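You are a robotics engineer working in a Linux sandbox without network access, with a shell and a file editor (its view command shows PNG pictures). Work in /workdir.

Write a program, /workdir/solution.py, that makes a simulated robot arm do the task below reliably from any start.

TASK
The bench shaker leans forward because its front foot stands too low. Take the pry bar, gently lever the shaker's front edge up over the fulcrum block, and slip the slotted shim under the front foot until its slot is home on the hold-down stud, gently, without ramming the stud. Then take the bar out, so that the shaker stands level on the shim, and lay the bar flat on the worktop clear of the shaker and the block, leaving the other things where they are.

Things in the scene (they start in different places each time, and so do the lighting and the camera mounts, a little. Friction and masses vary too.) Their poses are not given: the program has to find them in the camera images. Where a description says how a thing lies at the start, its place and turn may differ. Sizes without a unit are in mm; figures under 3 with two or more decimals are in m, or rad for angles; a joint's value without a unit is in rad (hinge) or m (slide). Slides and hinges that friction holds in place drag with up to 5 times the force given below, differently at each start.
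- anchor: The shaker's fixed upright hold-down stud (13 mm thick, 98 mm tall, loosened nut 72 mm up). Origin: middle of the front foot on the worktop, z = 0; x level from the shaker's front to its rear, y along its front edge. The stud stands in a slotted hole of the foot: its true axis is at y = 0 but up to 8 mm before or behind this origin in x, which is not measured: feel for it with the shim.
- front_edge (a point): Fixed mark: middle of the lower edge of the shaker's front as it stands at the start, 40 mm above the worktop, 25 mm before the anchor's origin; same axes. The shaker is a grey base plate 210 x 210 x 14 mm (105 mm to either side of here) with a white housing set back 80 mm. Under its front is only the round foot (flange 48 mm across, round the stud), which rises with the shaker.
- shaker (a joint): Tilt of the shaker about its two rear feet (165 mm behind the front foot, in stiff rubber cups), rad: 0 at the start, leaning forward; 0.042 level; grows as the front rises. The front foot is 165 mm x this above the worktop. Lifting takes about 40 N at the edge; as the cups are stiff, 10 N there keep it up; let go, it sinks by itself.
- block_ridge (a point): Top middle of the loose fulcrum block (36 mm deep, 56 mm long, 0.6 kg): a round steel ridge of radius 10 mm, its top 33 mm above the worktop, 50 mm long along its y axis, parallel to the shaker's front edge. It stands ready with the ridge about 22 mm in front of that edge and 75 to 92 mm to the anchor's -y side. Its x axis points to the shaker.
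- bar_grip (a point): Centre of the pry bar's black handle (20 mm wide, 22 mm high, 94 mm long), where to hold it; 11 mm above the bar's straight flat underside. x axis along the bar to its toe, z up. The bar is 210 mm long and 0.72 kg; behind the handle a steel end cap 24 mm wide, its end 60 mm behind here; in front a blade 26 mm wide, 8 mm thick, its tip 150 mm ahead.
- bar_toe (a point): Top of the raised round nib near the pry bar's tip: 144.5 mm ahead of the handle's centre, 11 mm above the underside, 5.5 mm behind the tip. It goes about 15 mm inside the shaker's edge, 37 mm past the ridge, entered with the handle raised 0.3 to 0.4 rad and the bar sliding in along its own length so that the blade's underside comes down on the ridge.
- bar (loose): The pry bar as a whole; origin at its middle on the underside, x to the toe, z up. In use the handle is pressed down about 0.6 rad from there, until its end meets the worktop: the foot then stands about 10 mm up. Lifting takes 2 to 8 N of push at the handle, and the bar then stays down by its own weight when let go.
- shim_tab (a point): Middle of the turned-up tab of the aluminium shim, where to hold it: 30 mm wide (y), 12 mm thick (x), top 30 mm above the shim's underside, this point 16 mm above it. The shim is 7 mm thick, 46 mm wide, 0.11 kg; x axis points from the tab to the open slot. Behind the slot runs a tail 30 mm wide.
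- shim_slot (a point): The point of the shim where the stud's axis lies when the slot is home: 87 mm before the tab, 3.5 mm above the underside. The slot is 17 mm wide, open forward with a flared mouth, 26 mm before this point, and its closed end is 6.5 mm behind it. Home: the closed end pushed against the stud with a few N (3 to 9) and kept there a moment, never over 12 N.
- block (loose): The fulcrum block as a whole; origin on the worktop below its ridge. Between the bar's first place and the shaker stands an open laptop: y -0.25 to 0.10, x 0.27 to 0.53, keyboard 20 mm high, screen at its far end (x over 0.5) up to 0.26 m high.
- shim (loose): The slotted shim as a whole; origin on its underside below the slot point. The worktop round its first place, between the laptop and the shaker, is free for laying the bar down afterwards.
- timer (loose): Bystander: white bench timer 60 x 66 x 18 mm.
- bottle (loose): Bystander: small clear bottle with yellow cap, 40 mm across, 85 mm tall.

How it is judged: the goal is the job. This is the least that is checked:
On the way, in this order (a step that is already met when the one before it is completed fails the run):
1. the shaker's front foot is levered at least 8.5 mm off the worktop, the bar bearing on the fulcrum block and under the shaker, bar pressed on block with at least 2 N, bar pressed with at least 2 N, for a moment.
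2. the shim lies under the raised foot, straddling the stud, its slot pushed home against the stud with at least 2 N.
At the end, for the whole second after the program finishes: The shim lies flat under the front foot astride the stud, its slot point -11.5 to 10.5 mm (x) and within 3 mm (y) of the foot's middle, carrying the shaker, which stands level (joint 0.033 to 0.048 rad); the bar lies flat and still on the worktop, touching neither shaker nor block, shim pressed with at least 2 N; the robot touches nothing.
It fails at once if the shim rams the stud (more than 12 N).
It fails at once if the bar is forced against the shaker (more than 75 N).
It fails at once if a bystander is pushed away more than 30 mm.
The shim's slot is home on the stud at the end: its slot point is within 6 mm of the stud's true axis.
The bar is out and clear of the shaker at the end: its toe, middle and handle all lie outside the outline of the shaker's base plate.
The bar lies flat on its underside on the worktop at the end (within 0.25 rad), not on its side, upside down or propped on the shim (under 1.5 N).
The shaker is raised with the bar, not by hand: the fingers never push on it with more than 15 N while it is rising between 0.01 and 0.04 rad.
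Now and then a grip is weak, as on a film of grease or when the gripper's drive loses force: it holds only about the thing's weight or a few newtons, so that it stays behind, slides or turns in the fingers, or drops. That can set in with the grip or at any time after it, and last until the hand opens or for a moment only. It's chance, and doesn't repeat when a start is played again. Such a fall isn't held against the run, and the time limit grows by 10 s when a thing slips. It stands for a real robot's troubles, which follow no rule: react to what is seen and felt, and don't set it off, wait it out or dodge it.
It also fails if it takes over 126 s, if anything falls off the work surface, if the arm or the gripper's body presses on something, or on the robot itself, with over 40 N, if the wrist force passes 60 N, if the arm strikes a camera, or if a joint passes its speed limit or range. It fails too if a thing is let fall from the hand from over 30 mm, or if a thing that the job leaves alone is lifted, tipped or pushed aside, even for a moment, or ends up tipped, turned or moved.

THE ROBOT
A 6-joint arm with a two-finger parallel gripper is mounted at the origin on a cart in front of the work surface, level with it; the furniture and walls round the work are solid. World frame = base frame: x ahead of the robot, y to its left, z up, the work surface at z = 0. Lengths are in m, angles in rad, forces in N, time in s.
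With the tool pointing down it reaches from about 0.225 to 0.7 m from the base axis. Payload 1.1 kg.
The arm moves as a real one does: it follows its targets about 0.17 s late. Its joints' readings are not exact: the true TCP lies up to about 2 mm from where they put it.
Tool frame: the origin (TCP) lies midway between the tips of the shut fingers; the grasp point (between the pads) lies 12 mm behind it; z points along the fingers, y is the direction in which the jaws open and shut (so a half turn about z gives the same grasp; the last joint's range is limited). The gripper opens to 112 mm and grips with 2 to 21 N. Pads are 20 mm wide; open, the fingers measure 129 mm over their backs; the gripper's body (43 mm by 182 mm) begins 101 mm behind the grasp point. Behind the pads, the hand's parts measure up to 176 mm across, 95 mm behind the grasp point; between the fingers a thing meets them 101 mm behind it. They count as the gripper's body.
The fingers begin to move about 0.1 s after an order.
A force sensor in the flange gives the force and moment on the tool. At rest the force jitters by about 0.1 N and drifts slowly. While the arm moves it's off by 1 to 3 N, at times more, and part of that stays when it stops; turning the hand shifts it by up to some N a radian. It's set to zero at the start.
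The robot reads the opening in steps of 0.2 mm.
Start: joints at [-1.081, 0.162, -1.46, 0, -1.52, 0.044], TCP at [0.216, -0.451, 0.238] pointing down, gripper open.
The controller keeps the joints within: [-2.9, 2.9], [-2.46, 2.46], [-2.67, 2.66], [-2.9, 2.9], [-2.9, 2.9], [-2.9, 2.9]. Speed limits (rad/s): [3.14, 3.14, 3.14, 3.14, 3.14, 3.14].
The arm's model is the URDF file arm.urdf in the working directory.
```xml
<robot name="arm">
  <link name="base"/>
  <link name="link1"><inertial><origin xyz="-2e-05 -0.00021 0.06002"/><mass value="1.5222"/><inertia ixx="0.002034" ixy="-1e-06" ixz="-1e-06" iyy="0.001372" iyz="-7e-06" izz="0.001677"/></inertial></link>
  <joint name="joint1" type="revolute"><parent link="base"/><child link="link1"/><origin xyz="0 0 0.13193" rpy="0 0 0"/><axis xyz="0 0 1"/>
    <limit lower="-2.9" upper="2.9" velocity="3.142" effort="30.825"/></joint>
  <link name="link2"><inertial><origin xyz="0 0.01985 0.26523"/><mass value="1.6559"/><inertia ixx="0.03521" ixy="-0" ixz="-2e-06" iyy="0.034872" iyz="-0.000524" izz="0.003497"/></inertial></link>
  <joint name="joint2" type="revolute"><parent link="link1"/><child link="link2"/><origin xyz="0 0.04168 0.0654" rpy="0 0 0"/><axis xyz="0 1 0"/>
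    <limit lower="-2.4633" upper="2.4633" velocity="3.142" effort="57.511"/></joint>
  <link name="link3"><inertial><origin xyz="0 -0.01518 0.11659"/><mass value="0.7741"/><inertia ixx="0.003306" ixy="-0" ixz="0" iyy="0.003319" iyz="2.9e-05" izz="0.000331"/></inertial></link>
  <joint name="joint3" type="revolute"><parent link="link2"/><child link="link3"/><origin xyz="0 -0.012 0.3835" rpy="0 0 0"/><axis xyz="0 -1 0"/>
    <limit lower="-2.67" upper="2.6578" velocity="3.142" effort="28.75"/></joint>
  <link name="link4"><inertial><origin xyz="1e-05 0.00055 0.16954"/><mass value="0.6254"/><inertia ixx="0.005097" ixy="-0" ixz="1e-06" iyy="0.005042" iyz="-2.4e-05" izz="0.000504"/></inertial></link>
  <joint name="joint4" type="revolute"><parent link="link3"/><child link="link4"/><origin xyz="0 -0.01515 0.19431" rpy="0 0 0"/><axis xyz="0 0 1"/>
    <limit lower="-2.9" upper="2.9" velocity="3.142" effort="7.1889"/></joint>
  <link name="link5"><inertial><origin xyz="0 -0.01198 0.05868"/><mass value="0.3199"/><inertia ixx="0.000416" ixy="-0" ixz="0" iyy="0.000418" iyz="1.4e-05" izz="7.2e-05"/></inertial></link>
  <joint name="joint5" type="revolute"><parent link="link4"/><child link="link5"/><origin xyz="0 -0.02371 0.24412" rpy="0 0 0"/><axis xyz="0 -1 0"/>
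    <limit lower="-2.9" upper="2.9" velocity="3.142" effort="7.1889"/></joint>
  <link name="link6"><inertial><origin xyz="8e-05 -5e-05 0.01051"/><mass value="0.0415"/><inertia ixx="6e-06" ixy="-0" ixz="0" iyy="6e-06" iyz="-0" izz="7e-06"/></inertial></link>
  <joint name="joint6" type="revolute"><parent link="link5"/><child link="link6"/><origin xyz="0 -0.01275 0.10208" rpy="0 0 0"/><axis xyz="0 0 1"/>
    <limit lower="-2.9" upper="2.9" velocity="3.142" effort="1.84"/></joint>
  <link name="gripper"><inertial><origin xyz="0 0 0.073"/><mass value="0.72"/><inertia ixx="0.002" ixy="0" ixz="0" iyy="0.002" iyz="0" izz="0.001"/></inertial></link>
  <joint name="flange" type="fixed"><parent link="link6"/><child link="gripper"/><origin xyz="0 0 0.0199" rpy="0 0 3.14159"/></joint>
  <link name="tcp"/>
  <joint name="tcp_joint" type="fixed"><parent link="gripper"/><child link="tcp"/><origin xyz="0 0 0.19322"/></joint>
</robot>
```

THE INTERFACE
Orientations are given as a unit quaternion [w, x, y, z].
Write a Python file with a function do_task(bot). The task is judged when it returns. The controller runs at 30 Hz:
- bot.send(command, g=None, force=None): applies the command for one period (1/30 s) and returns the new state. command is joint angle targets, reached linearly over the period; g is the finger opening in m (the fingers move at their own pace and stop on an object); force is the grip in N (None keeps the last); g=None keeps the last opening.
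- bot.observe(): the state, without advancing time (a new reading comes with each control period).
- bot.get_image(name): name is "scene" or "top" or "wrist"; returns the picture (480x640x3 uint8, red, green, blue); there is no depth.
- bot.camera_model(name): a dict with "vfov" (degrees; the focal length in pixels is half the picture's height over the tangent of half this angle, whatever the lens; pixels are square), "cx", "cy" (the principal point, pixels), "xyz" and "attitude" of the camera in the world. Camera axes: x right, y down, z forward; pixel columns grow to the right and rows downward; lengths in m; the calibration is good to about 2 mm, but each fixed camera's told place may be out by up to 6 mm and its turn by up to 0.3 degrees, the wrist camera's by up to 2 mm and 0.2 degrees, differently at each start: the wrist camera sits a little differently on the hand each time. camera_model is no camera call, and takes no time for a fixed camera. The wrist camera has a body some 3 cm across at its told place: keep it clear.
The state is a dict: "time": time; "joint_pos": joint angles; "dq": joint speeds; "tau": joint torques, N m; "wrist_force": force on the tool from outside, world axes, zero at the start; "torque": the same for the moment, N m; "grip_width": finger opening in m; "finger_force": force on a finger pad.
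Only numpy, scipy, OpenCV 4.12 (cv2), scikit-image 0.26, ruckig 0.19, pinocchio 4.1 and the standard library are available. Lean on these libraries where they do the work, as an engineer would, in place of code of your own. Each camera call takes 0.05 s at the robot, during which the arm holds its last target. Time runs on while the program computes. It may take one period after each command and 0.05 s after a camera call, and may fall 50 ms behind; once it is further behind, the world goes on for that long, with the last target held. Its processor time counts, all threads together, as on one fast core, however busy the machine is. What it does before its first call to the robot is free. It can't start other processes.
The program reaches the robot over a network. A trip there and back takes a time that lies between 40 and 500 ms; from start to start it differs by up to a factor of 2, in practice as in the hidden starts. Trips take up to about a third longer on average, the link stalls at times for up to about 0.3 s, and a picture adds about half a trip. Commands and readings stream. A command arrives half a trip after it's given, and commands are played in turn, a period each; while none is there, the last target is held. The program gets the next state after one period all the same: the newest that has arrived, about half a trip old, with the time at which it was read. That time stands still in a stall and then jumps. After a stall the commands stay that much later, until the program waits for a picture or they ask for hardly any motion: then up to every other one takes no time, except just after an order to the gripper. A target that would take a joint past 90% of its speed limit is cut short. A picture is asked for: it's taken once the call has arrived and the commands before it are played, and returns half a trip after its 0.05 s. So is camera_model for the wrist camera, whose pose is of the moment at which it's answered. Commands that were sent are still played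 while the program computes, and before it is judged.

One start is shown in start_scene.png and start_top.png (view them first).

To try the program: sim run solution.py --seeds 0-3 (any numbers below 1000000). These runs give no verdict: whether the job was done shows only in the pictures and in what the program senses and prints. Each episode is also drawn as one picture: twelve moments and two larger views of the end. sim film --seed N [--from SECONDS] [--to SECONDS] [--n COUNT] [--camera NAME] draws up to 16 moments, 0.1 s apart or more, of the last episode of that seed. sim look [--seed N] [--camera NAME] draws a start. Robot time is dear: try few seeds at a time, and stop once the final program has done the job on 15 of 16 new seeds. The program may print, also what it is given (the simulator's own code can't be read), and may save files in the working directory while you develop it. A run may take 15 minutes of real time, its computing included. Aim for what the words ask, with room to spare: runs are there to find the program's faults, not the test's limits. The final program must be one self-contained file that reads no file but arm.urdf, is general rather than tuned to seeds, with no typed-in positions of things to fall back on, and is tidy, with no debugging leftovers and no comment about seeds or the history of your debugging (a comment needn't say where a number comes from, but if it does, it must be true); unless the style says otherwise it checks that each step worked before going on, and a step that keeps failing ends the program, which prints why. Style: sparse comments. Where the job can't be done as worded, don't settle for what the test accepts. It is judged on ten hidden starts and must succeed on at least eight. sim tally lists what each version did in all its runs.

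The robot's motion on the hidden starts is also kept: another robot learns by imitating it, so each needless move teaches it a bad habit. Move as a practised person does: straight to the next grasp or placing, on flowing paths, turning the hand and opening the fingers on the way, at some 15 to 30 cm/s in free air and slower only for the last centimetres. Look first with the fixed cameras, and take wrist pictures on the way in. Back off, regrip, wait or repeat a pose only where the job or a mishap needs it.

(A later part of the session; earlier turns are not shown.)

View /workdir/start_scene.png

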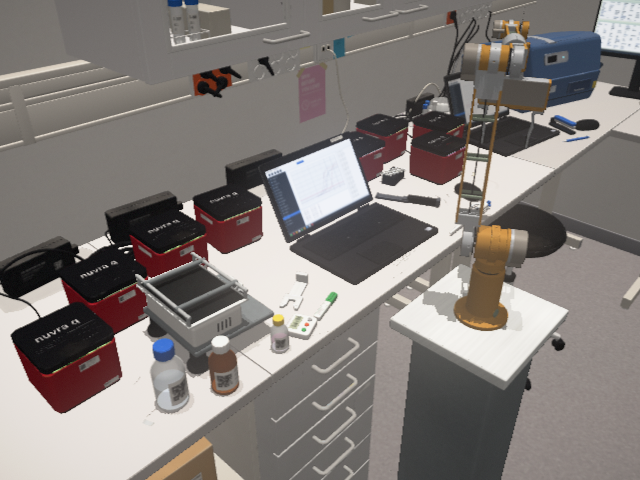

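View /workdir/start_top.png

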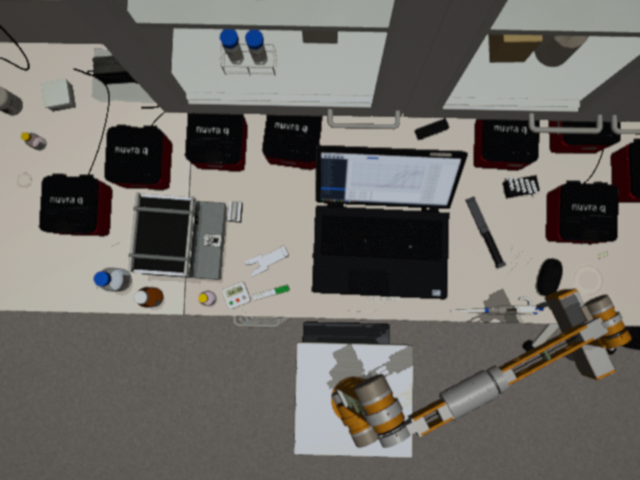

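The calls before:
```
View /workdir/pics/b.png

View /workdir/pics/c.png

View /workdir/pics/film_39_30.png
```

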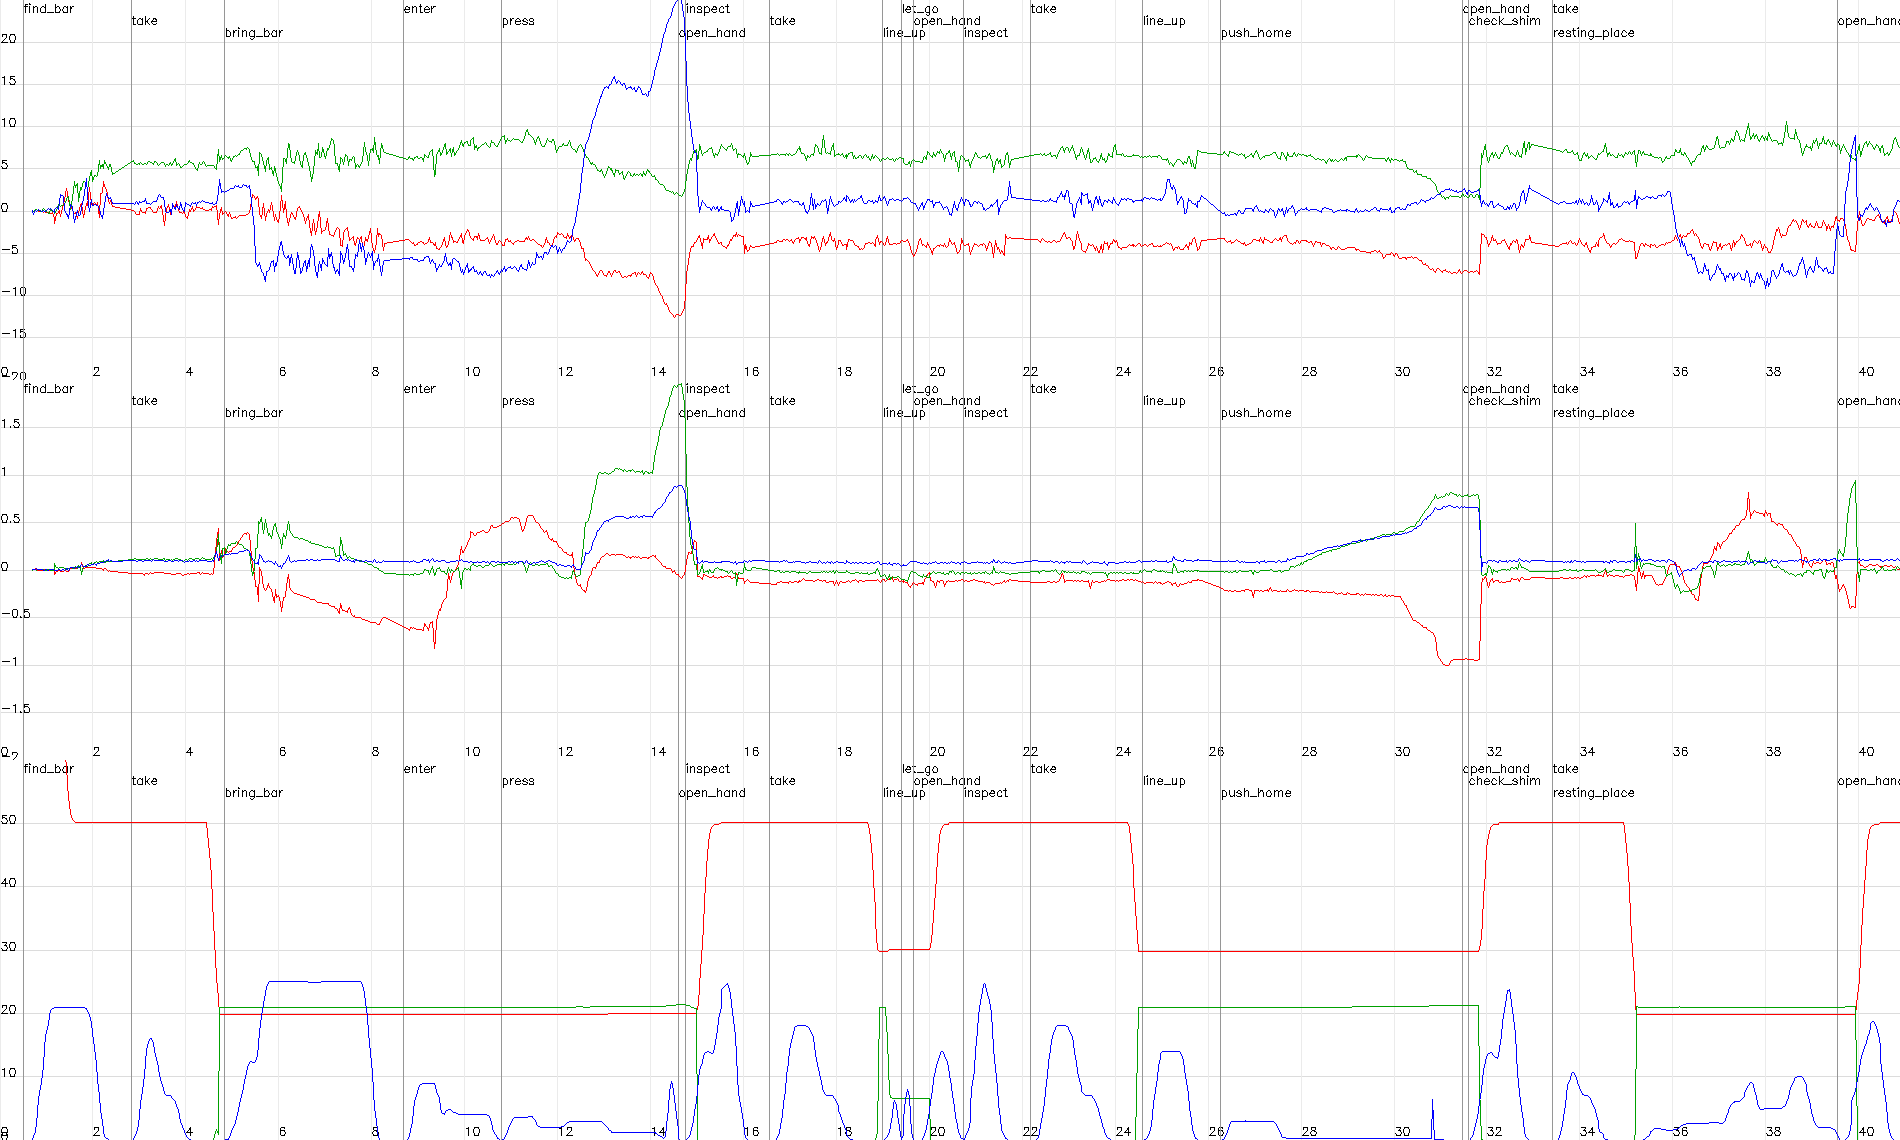

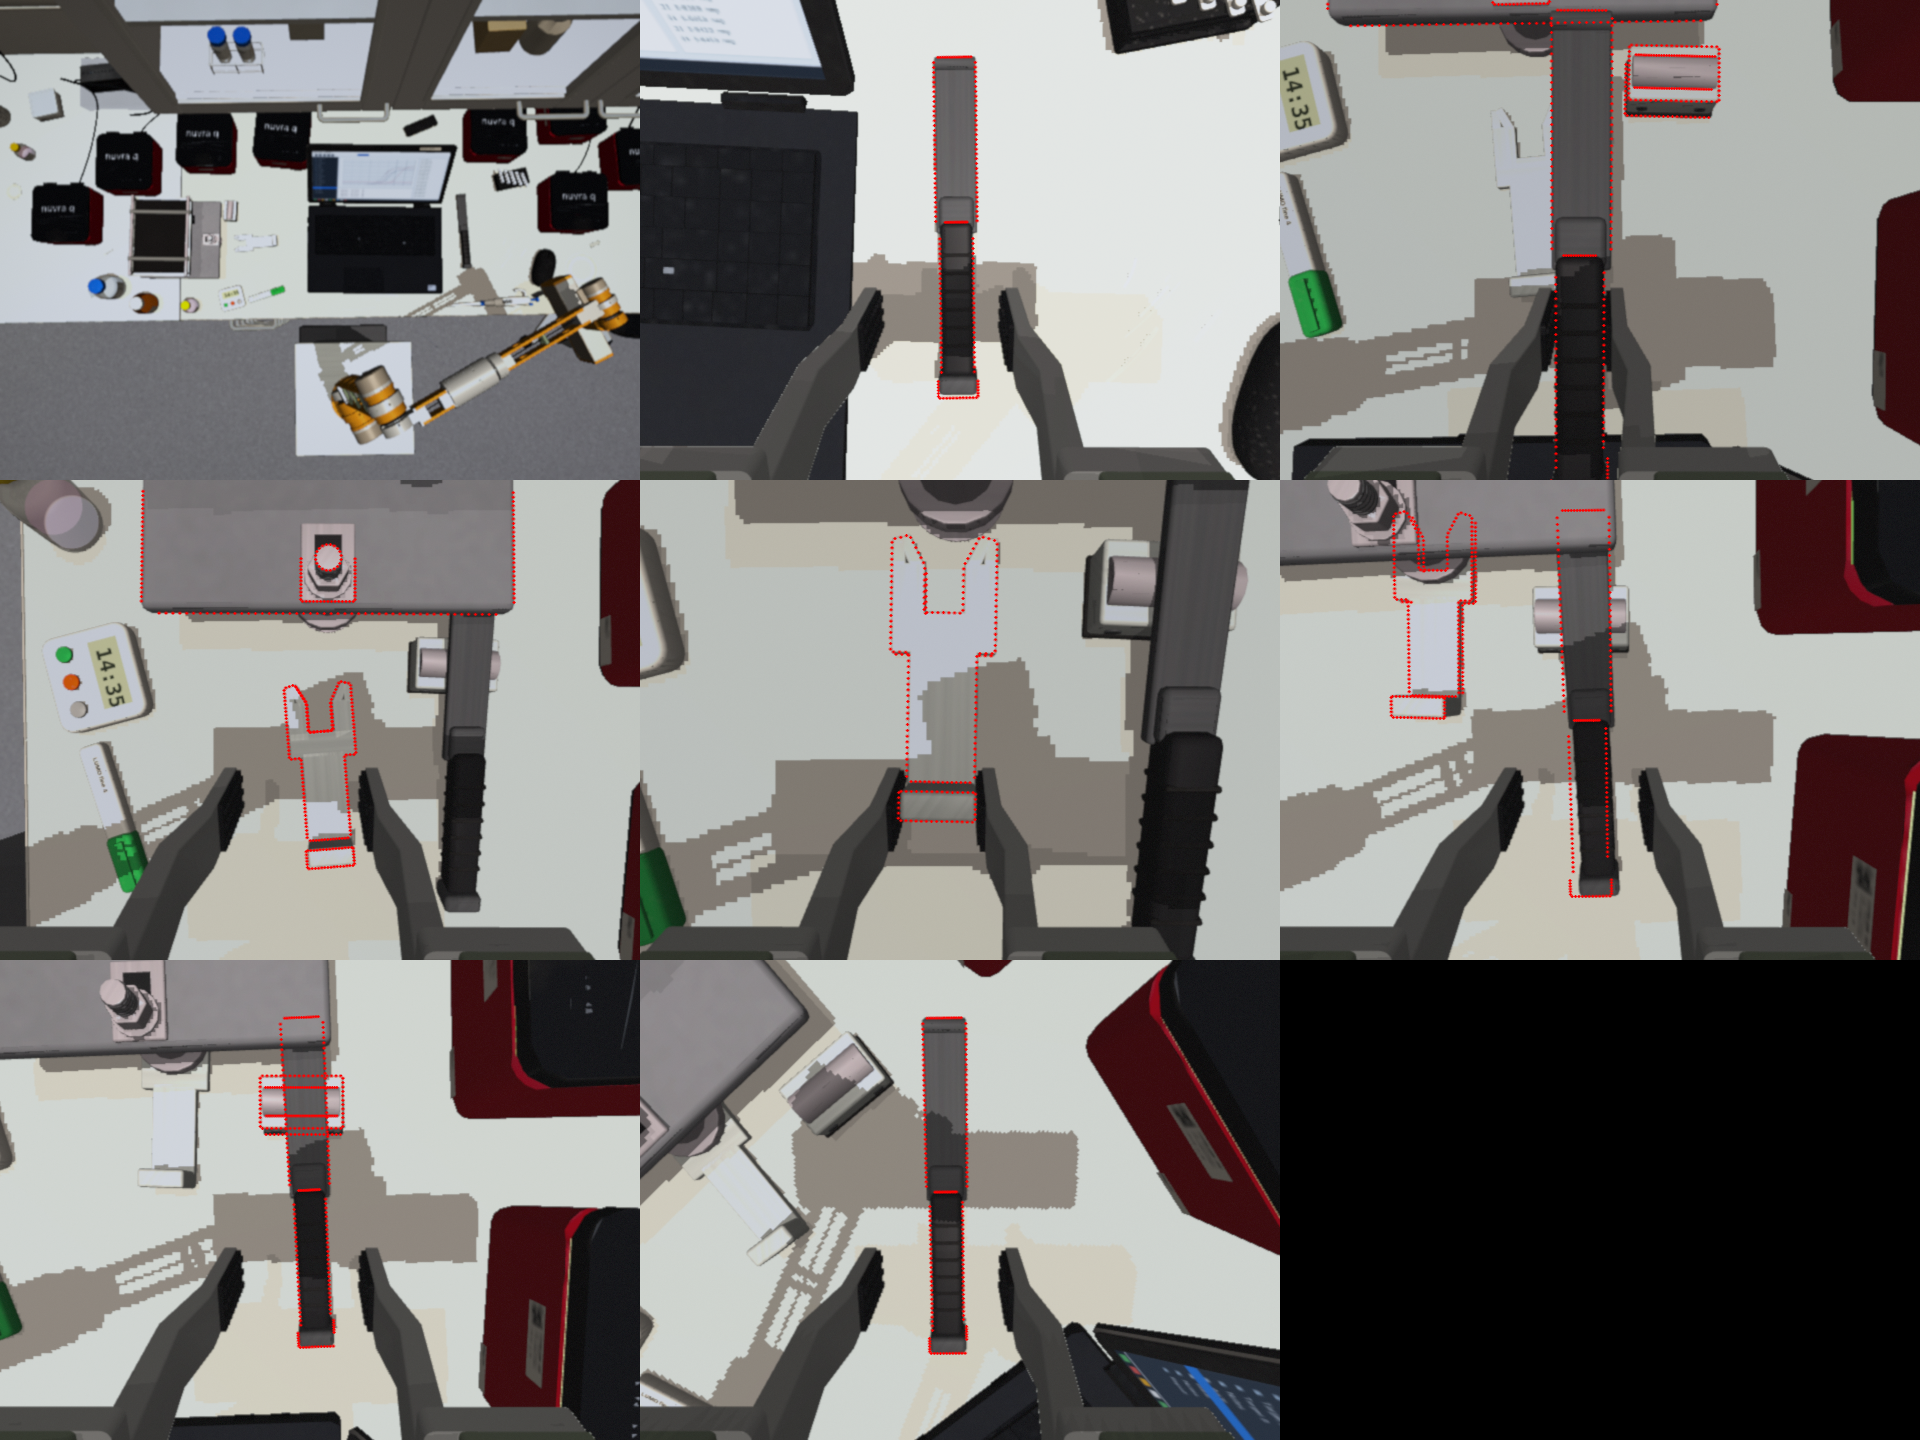

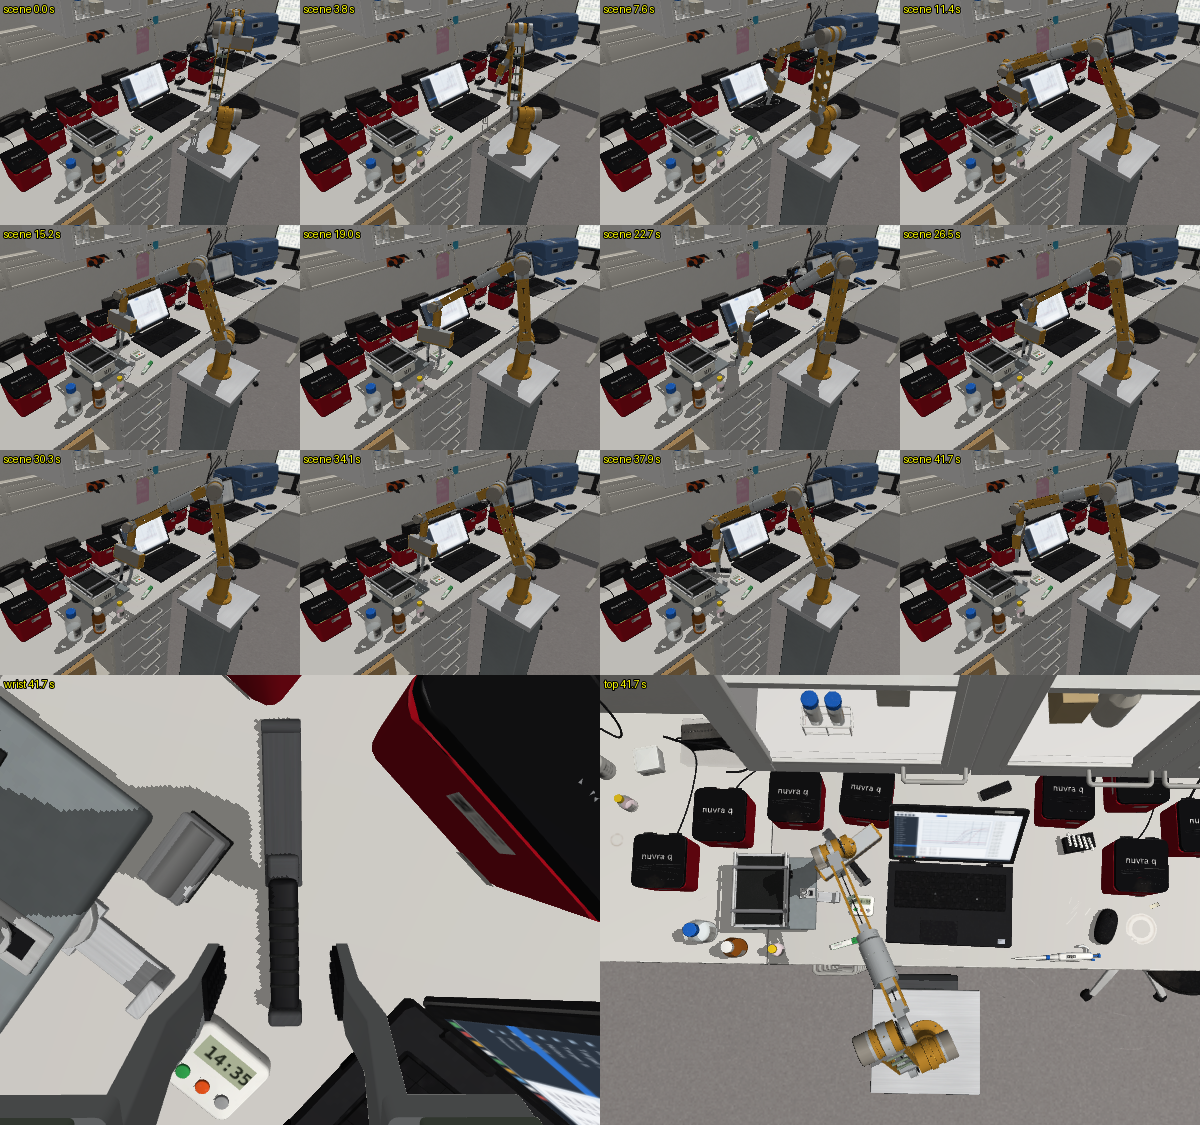

